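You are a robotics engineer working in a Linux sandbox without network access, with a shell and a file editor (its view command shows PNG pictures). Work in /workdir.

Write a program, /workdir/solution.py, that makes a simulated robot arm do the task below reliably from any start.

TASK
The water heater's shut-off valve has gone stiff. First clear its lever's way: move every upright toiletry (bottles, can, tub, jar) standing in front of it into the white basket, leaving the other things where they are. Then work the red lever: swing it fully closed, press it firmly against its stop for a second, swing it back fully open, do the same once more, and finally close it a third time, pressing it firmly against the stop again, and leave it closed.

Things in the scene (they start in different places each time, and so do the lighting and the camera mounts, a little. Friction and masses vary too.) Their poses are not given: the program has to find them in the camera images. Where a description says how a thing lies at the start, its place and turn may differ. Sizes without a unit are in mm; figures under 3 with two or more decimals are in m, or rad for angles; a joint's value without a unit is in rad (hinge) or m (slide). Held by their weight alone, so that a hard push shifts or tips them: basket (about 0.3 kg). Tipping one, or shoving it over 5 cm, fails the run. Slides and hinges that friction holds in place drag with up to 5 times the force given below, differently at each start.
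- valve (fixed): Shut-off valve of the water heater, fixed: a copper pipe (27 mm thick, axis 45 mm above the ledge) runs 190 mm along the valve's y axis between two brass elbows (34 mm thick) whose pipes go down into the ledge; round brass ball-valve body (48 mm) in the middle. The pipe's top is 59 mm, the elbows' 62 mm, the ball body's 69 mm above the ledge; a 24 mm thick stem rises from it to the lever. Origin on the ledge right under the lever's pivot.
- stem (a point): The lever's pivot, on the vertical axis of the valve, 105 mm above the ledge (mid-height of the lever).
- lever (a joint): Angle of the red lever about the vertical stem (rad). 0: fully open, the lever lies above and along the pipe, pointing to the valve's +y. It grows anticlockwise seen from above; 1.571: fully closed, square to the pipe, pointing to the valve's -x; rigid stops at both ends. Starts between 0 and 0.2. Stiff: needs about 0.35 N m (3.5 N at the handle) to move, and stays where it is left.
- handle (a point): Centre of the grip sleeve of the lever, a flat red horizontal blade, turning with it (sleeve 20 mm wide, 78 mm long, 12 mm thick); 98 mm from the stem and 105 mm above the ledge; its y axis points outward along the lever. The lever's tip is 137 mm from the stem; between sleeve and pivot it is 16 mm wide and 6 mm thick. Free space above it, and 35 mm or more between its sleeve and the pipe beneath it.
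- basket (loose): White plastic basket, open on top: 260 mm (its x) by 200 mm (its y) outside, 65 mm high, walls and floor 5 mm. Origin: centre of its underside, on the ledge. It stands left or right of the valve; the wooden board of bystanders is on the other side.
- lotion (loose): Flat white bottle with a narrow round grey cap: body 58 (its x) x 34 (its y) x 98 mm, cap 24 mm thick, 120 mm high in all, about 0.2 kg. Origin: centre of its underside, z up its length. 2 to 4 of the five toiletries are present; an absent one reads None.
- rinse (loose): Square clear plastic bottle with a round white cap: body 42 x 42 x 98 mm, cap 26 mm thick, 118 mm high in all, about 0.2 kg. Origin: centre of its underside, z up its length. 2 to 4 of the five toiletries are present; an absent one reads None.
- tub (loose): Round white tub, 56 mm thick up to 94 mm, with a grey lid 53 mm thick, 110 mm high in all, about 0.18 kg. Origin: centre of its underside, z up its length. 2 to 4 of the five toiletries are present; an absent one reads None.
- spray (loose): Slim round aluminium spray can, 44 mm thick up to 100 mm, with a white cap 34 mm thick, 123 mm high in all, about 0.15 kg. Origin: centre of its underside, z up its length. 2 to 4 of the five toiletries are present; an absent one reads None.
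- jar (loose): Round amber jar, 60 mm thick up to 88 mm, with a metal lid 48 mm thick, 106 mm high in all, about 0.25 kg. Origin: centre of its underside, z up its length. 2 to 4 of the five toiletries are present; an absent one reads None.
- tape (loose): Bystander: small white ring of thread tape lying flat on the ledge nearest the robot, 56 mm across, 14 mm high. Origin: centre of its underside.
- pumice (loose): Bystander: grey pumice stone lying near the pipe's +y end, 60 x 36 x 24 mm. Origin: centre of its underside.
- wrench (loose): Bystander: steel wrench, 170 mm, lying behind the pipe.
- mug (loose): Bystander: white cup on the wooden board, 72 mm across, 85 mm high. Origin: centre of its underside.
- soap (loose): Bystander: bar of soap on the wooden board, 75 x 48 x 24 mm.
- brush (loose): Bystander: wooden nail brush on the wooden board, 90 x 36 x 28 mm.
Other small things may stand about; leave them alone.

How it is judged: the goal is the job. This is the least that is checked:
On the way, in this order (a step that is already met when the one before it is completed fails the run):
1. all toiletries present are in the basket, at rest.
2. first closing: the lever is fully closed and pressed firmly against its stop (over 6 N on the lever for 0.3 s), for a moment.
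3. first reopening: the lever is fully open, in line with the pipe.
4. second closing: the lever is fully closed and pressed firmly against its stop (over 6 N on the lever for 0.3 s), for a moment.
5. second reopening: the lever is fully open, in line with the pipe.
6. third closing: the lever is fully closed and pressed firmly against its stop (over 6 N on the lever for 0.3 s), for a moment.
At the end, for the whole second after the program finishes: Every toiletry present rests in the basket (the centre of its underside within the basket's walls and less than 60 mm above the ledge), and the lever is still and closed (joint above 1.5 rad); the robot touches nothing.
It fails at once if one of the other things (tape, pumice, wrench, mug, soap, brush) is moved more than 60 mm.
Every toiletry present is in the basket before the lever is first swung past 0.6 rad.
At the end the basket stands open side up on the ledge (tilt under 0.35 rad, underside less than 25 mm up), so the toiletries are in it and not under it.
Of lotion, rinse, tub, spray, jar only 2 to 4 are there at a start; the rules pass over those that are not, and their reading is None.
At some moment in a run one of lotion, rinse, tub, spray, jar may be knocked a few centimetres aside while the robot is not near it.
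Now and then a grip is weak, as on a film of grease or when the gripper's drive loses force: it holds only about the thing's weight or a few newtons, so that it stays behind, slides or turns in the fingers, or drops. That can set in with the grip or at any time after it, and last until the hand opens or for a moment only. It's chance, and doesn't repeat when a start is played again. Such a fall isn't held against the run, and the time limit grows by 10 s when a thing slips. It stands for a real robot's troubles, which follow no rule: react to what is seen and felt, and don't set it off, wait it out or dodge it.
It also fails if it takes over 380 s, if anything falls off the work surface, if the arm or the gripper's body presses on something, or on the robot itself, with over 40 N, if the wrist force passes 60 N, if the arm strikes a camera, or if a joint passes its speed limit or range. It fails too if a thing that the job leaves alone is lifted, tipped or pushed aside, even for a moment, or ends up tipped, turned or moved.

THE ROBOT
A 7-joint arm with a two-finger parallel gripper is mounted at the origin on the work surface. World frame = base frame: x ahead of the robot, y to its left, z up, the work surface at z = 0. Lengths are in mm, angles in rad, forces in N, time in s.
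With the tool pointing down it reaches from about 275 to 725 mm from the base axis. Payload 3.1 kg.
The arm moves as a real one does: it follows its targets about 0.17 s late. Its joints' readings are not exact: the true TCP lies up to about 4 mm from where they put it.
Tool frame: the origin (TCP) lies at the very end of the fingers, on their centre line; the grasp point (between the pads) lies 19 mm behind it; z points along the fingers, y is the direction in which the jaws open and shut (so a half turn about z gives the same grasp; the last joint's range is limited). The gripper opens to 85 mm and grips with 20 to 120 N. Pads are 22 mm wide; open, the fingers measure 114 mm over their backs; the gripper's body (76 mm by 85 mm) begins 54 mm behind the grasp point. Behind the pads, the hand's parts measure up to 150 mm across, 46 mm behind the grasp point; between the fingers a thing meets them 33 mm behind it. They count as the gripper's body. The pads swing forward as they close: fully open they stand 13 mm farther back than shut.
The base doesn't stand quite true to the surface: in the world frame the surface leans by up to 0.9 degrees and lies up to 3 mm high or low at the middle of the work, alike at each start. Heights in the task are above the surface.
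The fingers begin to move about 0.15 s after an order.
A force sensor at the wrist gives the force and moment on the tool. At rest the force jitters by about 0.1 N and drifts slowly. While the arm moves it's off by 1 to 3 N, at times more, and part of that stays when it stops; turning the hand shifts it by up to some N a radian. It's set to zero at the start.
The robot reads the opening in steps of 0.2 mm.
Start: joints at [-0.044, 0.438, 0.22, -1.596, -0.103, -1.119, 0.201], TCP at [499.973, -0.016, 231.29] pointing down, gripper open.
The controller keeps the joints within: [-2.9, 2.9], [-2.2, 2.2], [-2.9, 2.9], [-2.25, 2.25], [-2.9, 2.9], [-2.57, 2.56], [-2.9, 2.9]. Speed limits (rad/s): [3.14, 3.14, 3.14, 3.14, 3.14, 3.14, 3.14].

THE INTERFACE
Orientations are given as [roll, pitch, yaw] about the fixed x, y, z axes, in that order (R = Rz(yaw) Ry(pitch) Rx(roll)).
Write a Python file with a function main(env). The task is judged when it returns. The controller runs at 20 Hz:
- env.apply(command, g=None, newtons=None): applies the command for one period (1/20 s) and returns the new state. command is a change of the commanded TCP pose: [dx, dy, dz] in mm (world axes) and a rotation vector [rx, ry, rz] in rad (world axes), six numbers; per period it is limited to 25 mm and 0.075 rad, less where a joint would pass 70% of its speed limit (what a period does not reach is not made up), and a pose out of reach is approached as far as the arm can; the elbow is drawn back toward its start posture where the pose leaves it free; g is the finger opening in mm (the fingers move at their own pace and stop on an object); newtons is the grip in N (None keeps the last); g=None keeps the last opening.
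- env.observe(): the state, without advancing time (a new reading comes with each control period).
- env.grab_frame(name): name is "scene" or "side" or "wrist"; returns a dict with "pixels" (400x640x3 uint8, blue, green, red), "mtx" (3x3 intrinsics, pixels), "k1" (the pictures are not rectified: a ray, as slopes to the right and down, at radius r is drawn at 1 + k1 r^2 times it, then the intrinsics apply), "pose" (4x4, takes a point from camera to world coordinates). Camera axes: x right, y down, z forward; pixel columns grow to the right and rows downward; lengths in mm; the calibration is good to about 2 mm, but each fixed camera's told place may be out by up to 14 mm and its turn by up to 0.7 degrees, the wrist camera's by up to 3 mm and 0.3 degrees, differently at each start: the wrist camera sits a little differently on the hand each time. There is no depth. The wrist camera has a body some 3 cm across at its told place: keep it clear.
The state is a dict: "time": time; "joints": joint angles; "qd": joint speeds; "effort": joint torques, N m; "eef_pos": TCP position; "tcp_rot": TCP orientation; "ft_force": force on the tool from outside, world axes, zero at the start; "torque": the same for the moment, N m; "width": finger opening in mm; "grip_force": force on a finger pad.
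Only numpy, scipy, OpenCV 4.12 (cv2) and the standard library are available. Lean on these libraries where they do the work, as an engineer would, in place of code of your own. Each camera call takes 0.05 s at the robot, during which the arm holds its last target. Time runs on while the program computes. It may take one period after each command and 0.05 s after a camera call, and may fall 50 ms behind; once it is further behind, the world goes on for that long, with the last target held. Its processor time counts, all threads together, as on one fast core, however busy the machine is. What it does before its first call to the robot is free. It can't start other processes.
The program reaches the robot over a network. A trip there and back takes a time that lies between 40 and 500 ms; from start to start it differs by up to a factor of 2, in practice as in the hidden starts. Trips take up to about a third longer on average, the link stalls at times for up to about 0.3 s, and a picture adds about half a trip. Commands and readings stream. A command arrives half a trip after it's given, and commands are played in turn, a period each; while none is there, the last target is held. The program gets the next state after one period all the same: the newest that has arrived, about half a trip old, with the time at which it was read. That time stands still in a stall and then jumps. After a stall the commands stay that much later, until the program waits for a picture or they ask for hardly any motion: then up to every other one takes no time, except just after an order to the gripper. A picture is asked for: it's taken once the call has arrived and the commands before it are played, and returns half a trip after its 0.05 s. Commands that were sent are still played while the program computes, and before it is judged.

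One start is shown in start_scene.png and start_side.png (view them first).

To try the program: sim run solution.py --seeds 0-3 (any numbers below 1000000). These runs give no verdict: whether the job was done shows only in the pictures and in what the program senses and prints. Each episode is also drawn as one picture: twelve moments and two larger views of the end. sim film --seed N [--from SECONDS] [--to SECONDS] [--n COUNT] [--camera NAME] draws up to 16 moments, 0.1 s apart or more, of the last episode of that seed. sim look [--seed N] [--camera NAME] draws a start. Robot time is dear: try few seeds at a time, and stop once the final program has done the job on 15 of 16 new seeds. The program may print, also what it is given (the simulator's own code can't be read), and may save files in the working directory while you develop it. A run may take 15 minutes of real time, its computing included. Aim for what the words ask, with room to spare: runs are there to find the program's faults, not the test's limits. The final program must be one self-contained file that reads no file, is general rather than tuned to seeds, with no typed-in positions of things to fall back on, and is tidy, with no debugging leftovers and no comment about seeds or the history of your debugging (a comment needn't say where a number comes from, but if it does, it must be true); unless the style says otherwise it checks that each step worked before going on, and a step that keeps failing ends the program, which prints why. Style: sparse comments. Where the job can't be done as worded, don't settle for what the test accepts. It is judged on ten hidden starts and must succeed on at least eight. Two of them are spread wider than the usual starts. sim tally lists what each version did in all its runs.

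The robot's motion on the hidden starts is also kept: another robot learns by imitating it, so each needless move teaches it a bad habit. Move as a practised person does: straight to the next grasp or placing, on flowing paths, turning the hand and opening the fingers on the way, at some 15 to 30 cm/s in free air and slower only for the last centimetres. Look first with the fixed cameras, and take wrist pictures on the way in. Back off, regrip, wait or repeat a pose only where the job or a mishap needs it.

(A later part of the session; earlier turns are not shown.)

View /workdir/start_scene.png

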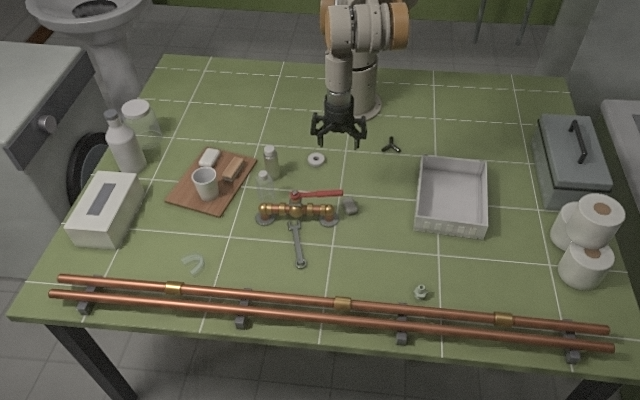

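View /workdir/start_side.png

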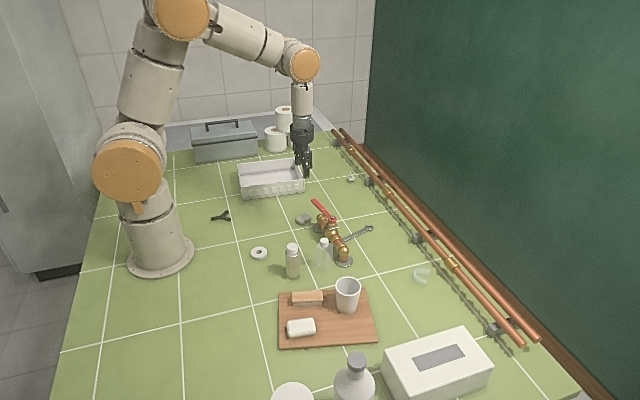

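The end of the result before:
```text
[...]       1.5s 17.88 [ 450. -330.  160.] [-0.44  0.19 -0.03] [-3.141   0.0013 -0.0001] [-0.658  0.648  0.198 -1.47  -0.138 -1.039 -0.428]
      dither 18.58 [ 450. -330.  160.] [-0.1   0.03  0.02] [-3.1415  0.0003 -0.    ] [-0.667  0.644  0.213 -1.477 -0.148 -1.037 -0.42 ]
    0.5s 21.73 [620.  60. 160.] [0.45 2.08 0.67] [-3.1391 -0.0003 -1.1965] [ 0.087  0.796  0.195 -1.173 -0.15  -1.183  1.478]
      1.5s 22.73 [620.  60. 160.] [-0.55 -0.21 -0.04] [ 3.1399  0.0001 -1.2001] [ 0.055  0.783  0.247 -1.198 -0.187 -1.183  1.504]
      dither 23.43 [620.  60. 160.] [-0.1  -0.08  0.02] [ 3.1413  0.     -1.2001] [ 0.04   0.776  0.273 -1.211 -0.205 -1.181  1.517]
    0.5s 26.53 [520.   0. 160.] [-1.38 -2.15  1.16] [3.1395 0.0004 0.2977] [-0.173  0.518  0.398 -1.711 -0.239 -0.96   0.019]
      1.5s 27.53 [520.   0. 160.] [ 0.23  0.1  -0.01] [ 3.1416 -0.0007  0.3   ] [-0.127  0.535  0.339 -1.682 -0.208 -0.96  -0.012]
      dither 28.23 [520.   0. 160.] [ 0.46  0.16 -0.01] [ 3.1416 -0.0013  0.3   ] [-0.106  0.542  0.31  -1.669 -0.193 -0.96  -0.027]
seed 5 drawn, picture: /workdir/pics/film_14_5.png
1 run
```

```bash
cd /workdir; cat > v0.py <<'E'
import pickle,cv2,numpy as np
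class View:
    def __init__(s,f):
        s.img=f['pixels']; s.K=f['mtx']; s.k1=f['k1']; s.R=f['pose'][:3,:3]; s.t=f['pose'][:3,3].copy()
    def project(s,P):
        c=(P-s.t)@s.R; r=c[...,:2]/c[...,2:]
        r=r*(1+s.k1*(r*r).sum(-1,keepdims=True))
        return r*[s.K[0,0],s.K[1,1]]+s.K[:2,2]
    def plane(s,img,xs,ys,z):
        X,Y=np.meshgrid(xs,ys,indexing='ij'); uv=s.project(np.stack([X,Y,np.full_like(X,z)],-1)).astype(np.float32)
        return cv2.remap(img,uv,None,cv2.INTER_LINEAR)
def grid(L,c): return np.vstack([np.hstack(L[i:i+c]) for i in range(0,len(L),c)])
D=[pickle.load(open(f'd/s{i}.pkl','rb')) for i in range(12)]
E
python3 - <<'E'
from v0 import *
xs=np.arange(800,200,-1.5); ys=np.arange(480,-480,-1.5)
L=[]
for d in D[:4]:
    for n in ('scene','side','wrist'):
        v=View(d[n]); im=v.plane(v.img,xs,ys,0.)
        for x in range(200,801,100): im[np.abs(xs-x).argmin(),::6]=(0,0,255)
        for y in range(-400,401,100): im[::6,np.abs(ys-y).argmin()]=(0,0,255)
        L.append(im)
cv2.imwrite('pics/a.png',grid(L,3))
L=[]
for d in D[4:9]:
    for n in ('scene','side','wrist'):
        f=cv2.GaussianBlur(d[n]['pixels'],(0,0),.8).astype(np.float32)+4
        b,g,r=cv2.split(f); gr=(2*g-r-b)/(r+g+b)
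        L.append(np.clip(gr*800+50,0,255).astype(np.uint8))
cv2.imwrite('pics/b.png',grid(L,3))
E
```

View /workdir/pics/a.png

View /workdir/pics/b.png

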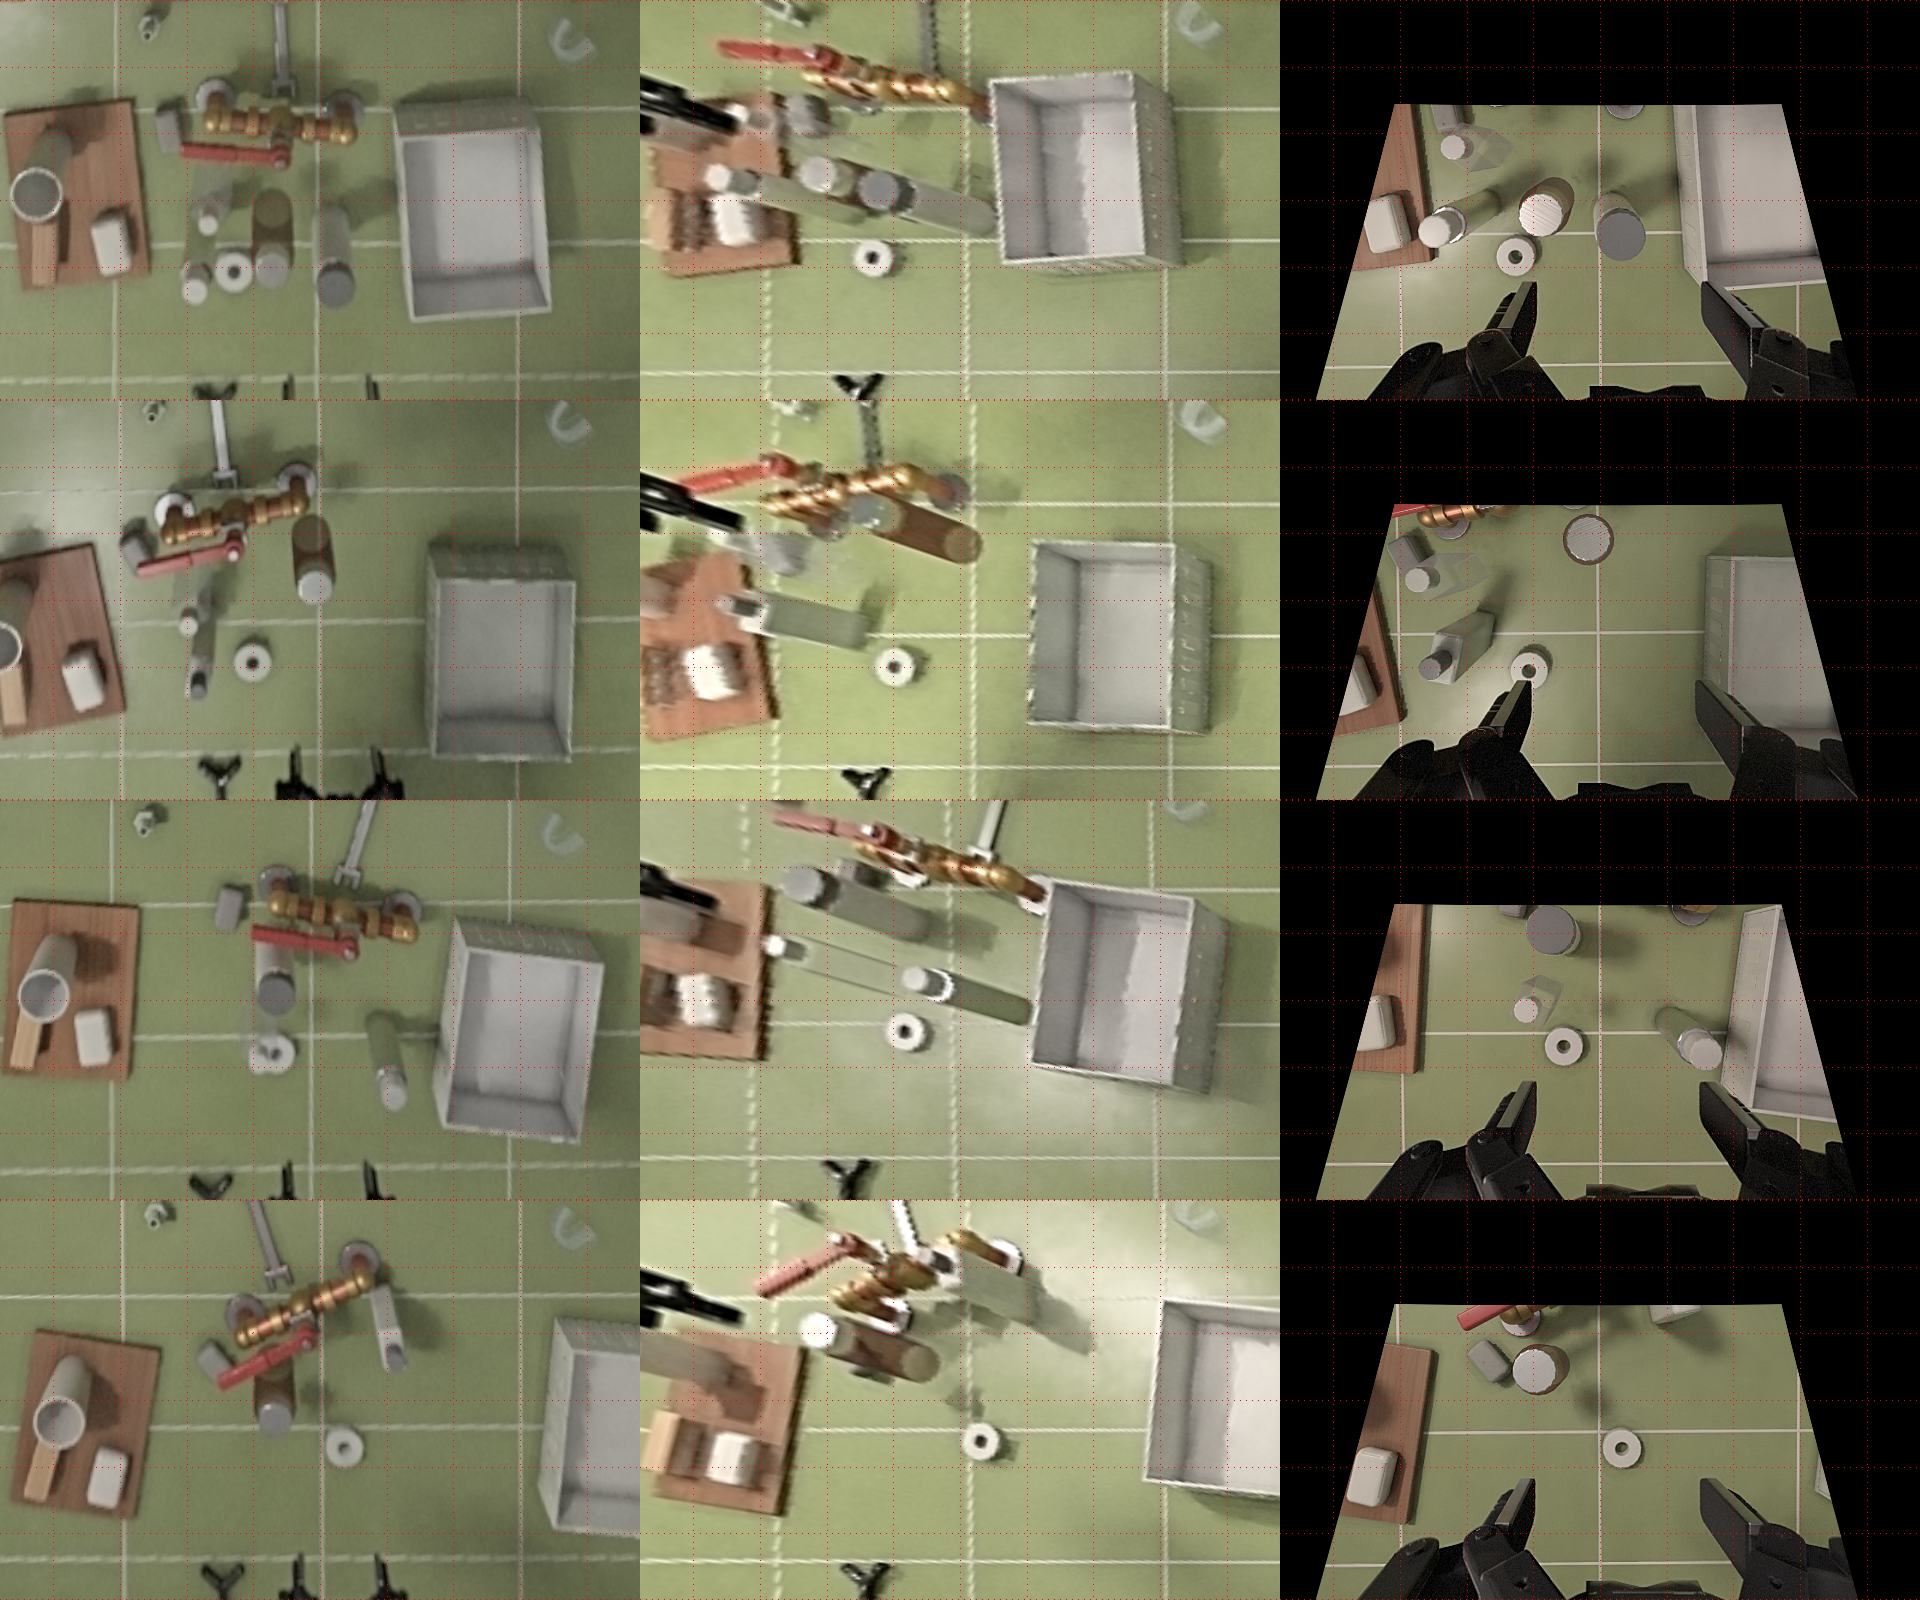

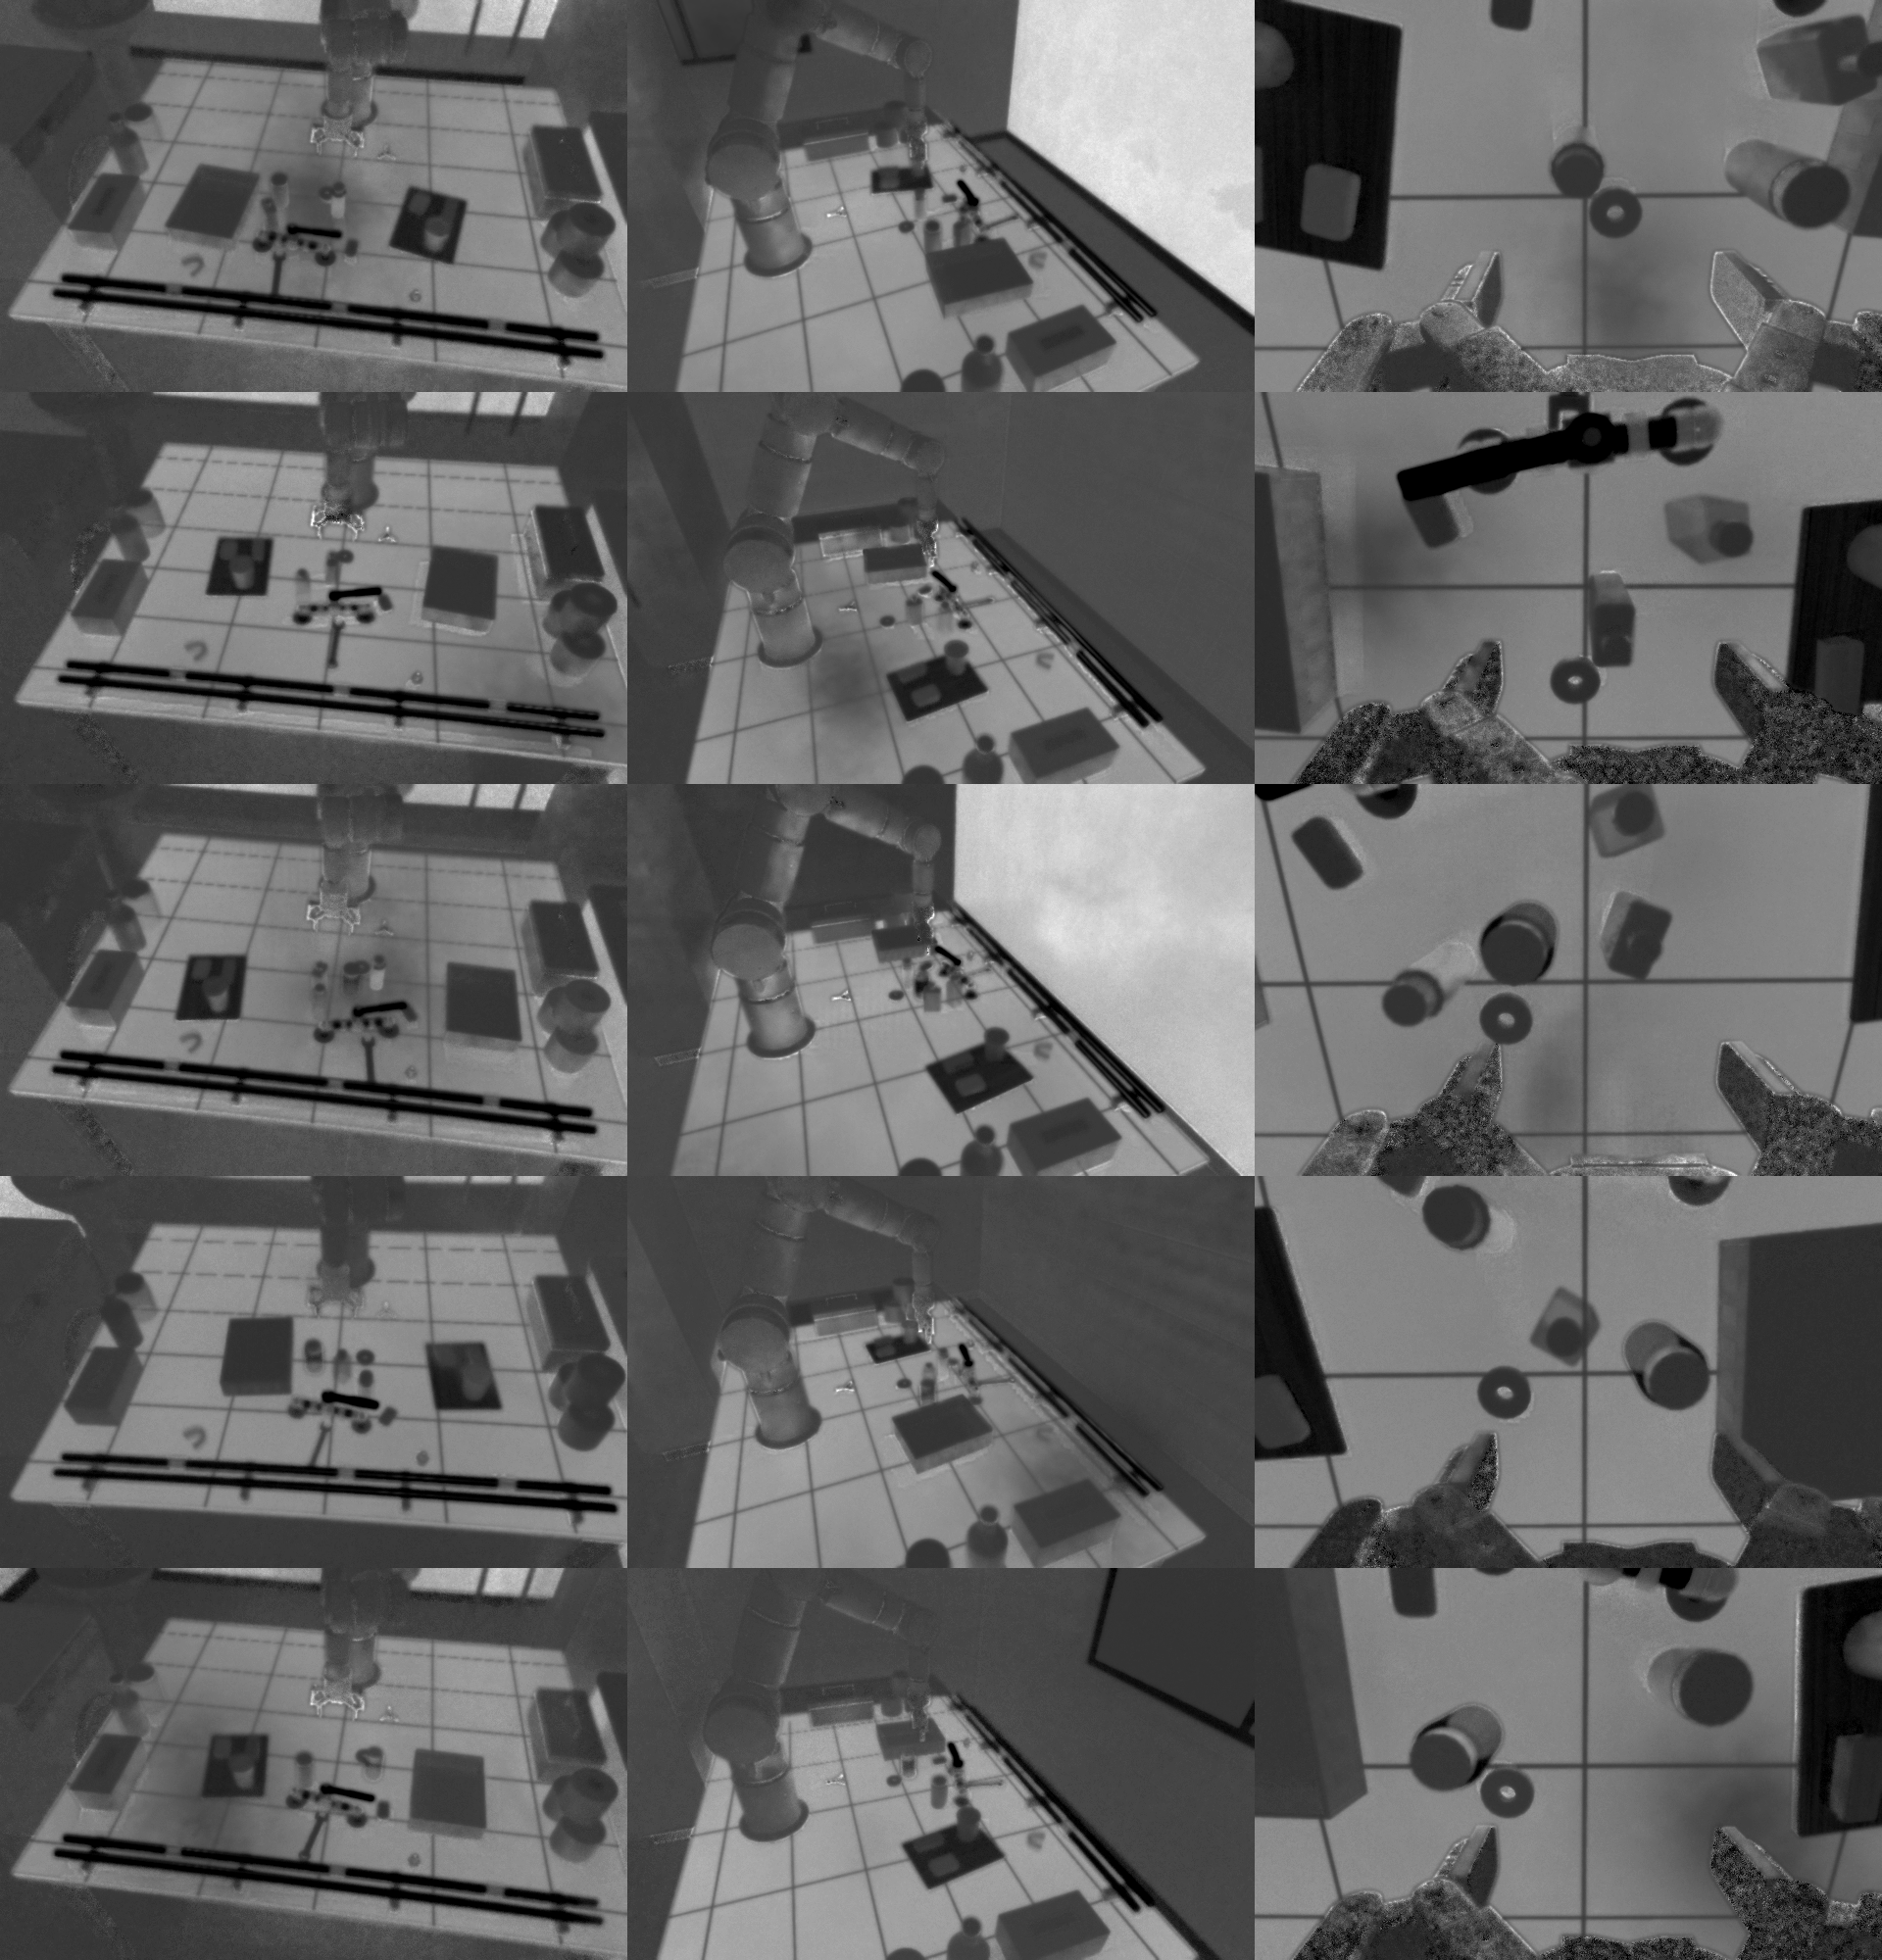

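```bash
cd /workdir; cat > vis.py <<'E'
from collections import namedtuple

import cv2
import numpy as np
from scipy import ndimage, optimize

cv2.setNumThreads(1)

# width: across the body; reach: radius of the footprint; grip_z: TCP height for an upright grasp
Kind = namedtuple("Kind", "name width depth shoulder cap height reach grip_z grip_width")
KINDS = (
    Kind("lotion", 58, 34, 98, 24, 120, 34, 103, 24),
    Kind("rinse", 42, 42, 98, 26, 118, 30, 103, 26),
    Kind("tub", 56, 56, 94, 53, 110, 28, 69, 56),
    Kind("spray", 44, 44, 100, 34, 123, 22, 82, 44),
    Kind("jar", 60, 60, 88, 48, 106, 30, 65, 60),
)
BASKET_HALF = np.array([130.0, 100.0])
BASKET_TOP, BASKET_WALL = 65.0, 5.0
LEVER_Z, LEVER_TIP = 105.0, 137.0


def rot(angle):
    c, s = np.cos(angle), np.sin(angle)
    return np.array([[c, -s], [s, c]])


def unit(angle):
    return np.array([np.cos(angle), np.sin(angle)])


def wrap(angle, period=2 * np.pi):
    return (angle + period / 2) % period - period / 2


def box(x0, x1, half_width):
    return np.array([[x0, -half_width], [x1, -half_width], [x1, half_width], [x0, half_width]], float)


def disc(radius):
    return radius * unit(np.linspace(0, 2 * np.pi, 48, endpoint=False)).T


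class Grid:
    """A patch of a horizontal plane: rows run along world x, columns along world y."""

    def __init__(self, centre, half, step):
        self.step = step
        n = np.ceil(np.broadcast_to(half, 2) / step).astype(int)
        self.xy = np.moveaxis(np.mgrid[-n[0]:n[0] + 1, -n[1]:n[1] + 1], 0, -1).astype(np.float32) * step
        self.xy += np.float32(centre)

    def peak(self, score):
        i = np.unravel_index(np.argmax(score), score.shape)
        return float(score[i]), self.xy[i].astype(float)

    def distance(self, point):
        return np.linalg.norm(self.xy - np.float32(point), axis=-1)

    def _draw(self, polygons):
        n = int(max(np.abs(p).max() for p in polygons) / self.step) + 3
        fine = np.zeros((8 * n + 4, 8 * n + 4), np.uint8)
        for p in polygons:
            cv2.fillPoly(fine, [np.int32(np.round((p[:, ::-1] / self.step * 4 + 4 * n + 1.5) * 16))], 255, shift=4)
        return cv2.resize(fine, None, fx=0.25, fy=0.25, interpolation=cv2.INTER_AREA).astype(np.float32) / 255

    def mean(self, layer, *polygons):
        """Mean of the layer inside the shape, for the shape placed at every cell."""
        kernel = self._draw(polygons)
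        return cv2.filter2D(layer, -1, kernel / kernel.sum(), borderType=cv2.BORDER_CONSTANT)

    def outline(self, edges, *polygons):
        """How well the edges follow the shape's outline (1 at best), for the shape placed at every cell."""
        along, across, strength = tensor(self._draw(polygons)[..., None])
        return sum(cv2.filter2D(e, -1, k / strength.sum(), borderType=cv2.BORDER_CONSTANT)
                   for e, k in zip(edges, (along, across)))


def tensor(image):
    gx = cv2.Sobel(image, -1, 1, 0, scale=0.25).reshape(image.shape)
    gy = cv2.Sobel(image, -1, 0, 1, scale=0.25).reshape(image.shape)
    xx, yy, xy = (np.einsum("ijk,ijk->ij", a, b) for a, b in ((gx, gx), (gy, gy), (gx, gy)))
    return xx - yy, 2 * xy, xx + yy


def edge_field(image, contrast):
    along, across, strength = tensor(image)
    return along / (strength + contrast ** 2), across / (strength + contrast ** 2)


class View:
    """One picture, as layers that hardly change with the light: greenness (ledge 1, grey 0), log brightness, redness."""

    def __init__(self, frame, shift=(0, 0)):
        self.K, self.k1 = frame["mtx"], float(frame["k1"])
        self.R = np.float32(frame["pose"][:3, :3])
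        self.origin = np.float32(frame["pose"][:3, 3] + [*shift, 0])
        b, g, r = cv2.split(cv2.GaussianBlur(frame["pixels"].astype(np.float32), (0, 0), 0.7) + 4)
        total = b + g + r
        green = (2 * g - r - b) / total
        sample = green[::4, ::4]
        green /= np.median(sample[(sample > 0.08) & (total[::4, ::4] > 120)])
        self.layers = cv2.merge([green, np.log(total), (r - g) / (r + g) * 2])

    def project(self, points):
        c = (np.float32(points) - self.origin) @ self.R
        ray = c[..., :2] / c[..., 2:]
        ray *= 1 + self.k1 * np.minimum(ray[..., :1] ** 2 + ray[..., 1:] ** 2, 2)
        return ray * np.float32(self.K.diagonal()[:2]) + np.float32(self.K[:2, 2])

    def plane(self, grid, z):
        """The layers as they lie on the plane at height z, and where that plane is in sight."""
        uv = self.project(np.dstack([grid.xy, np.full(grid.xy.shape[:2], z, np.float32)]))
        layers = cv2.remap(self.layers, uv, None, cv2.INTER_LINEAR, borderMode=cv2.BORDER_REPLICATE)
        h, w = self.layers.shape[:2]
        seen = cv2.inRange(uv, (1, 1), (w - 2, h - 2)) > 0
        return layers, np.float32(seen & (layers[..., 1] > np.log(105)))


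def camera_shift(fixed, wrist):
    """The sideways error of a fixed camera, from how its tile joints lie against the wrist camera's."""
    step, margin = 2.0, 22
    centre = wrist.origin[:2] + wrist.R[:2, 2] * wrist.origin[2]

    def joints(view, half):
        layers, seen = view.plane(Grid(centre, half, step), 0)
        lines = cv2.morphologyEx(np.clip(layers[..., 0], 0, 1), cv2.MORPH_BLACKHAT, np.ones((9, 9)))
        lines = np.minimum(lines, 0.3) * cv2.erode(seen, np.ones((9, 9)))
        return [cv2.morphologyEx(cv2.blur(lines, (9, 1)[::d]), cv2.MORPH_OPEN, np.ones((1, 31)[::d])) for d in (1, -1)]

    half = np.array([240, 340])
    score = sum(cv2.matchTemplate(a, b, cv2.TM_CCORR_NORMED)
                for a, b in zip(joints(fixed, half + margin * step), joints(wrist, half)))
    return -Grid((0, 0), margin * step, step).peak(score)[1]


def grey(layers):
    return np.clip(1.6 - 2.4 * np.abs(layers[..., 0]), 0, 1) * np.clip(2.5 - 8 * np.abs(layers[..., 2]), 0, 1)


def red(layers):
    return np.clip(-layers[..., 0] * 2 - 0.8, 0, 1) * np.clip(layers[..., 2] * 5 - 2, 0, 1)
E
python3 - <<'E'
from v0 import D,grid
from vis import *
import time
np.set_printoptions(suppress=True,precision=2,linewidth=200)
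L=[]
for d in D:
    t=time.process_time(); w=View(d['wrist']); sh=[camera_shift(View(d[n]),w) for n in ('scene','side')]; print(sh,time.process_time()-t)
    g=Grid((520,0),(250,480),1.5)
    L.append(np.dstack([np.clip(v.plane(g,0)[0][...,0]*200,0,255) for v in (w,View(d['scene'],sh[0]),View(d['side'],sh[1]))])[::-1,::-1])
cv2.imwrite('pics/a.png',grid(L,3))
L=[]
for d in D[3:9]:
    for n in ('scene','side','wrist'):
        l=View(d[n]).layers; L.append(np.dstack([grey(l),np.clip(l[...,0],0,1)*.4,red(l)])*255)
cv2.imwrite('pics/b.png',grid(L,3))
w=View(D[5]['wrist']).layers
for nm,(u,v) in dict(sleeve=(200,82),blade=(290,58),copper=(405,45),brass=(450,35),board=(600,200),ledge=(200,250),cap=(487,148),lcap=(369,260),finger=(500,310),f2=(230,300),pum=(185,135)).items(): print(nm,w[v,u])
E
```

View /workdir/pics/a.png

View /workdir/pics/b.png

```text
[array([20., -4.]), array([12., 10.])] 0.038358985999999984
[array([-16.,   2.]), array([ 4., 22.])] 0.030931937999999937
[array([  6., -14.]), array([-10., -12.])] 0.030263608000000053
[array([-6.,  4.]), array([-2., 14.])] 0.03103311800000008
[array([30., -0.]), array([14., 12.])] 0.030640387999999907
[array([10., 12.]), array([ 12., -10.])] 0.029228819000000072
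[array([-6.,  6.]), array([ -4., -12.])] 0.03319076700000001
[array([ 18., -12.]), array([14., -6.])] 0.031342108000000035
[array([-24.,  10.]), array([ 6., 24.])] 0.029833537999999882
[array([  6., -10.]), array([20., -4.])] 0.029888369000000026
[array([ -4., -16.]), array([  8., -26.])] 0.030815598
[array([10., 14.]), array([ 2., -8.])] 0.030165579000000164
sleeve [-2.44  5.76  0.65]
blade [-2.75  5.68  0.72]
copper [-0.97  5.3   0.44]
brass [0.28 6.06 0.19]
board [-0.45  5.64  0.29]
ledge [0.84 5.97 0.  ]
cap [-0.08  6.15  0.06]
lcap [-0.07  5.75  0.05]
finger [-0.26  4.22  0.12]
f2 [-0.42  3.28  0.13]
pum [-0.14  5.85  0.09]
[ WARN:0@0.987] global loadsave.cpp:1063 imwrite_ Unsupported depth image for selected encoder is fallbacked to CV_8U.
```

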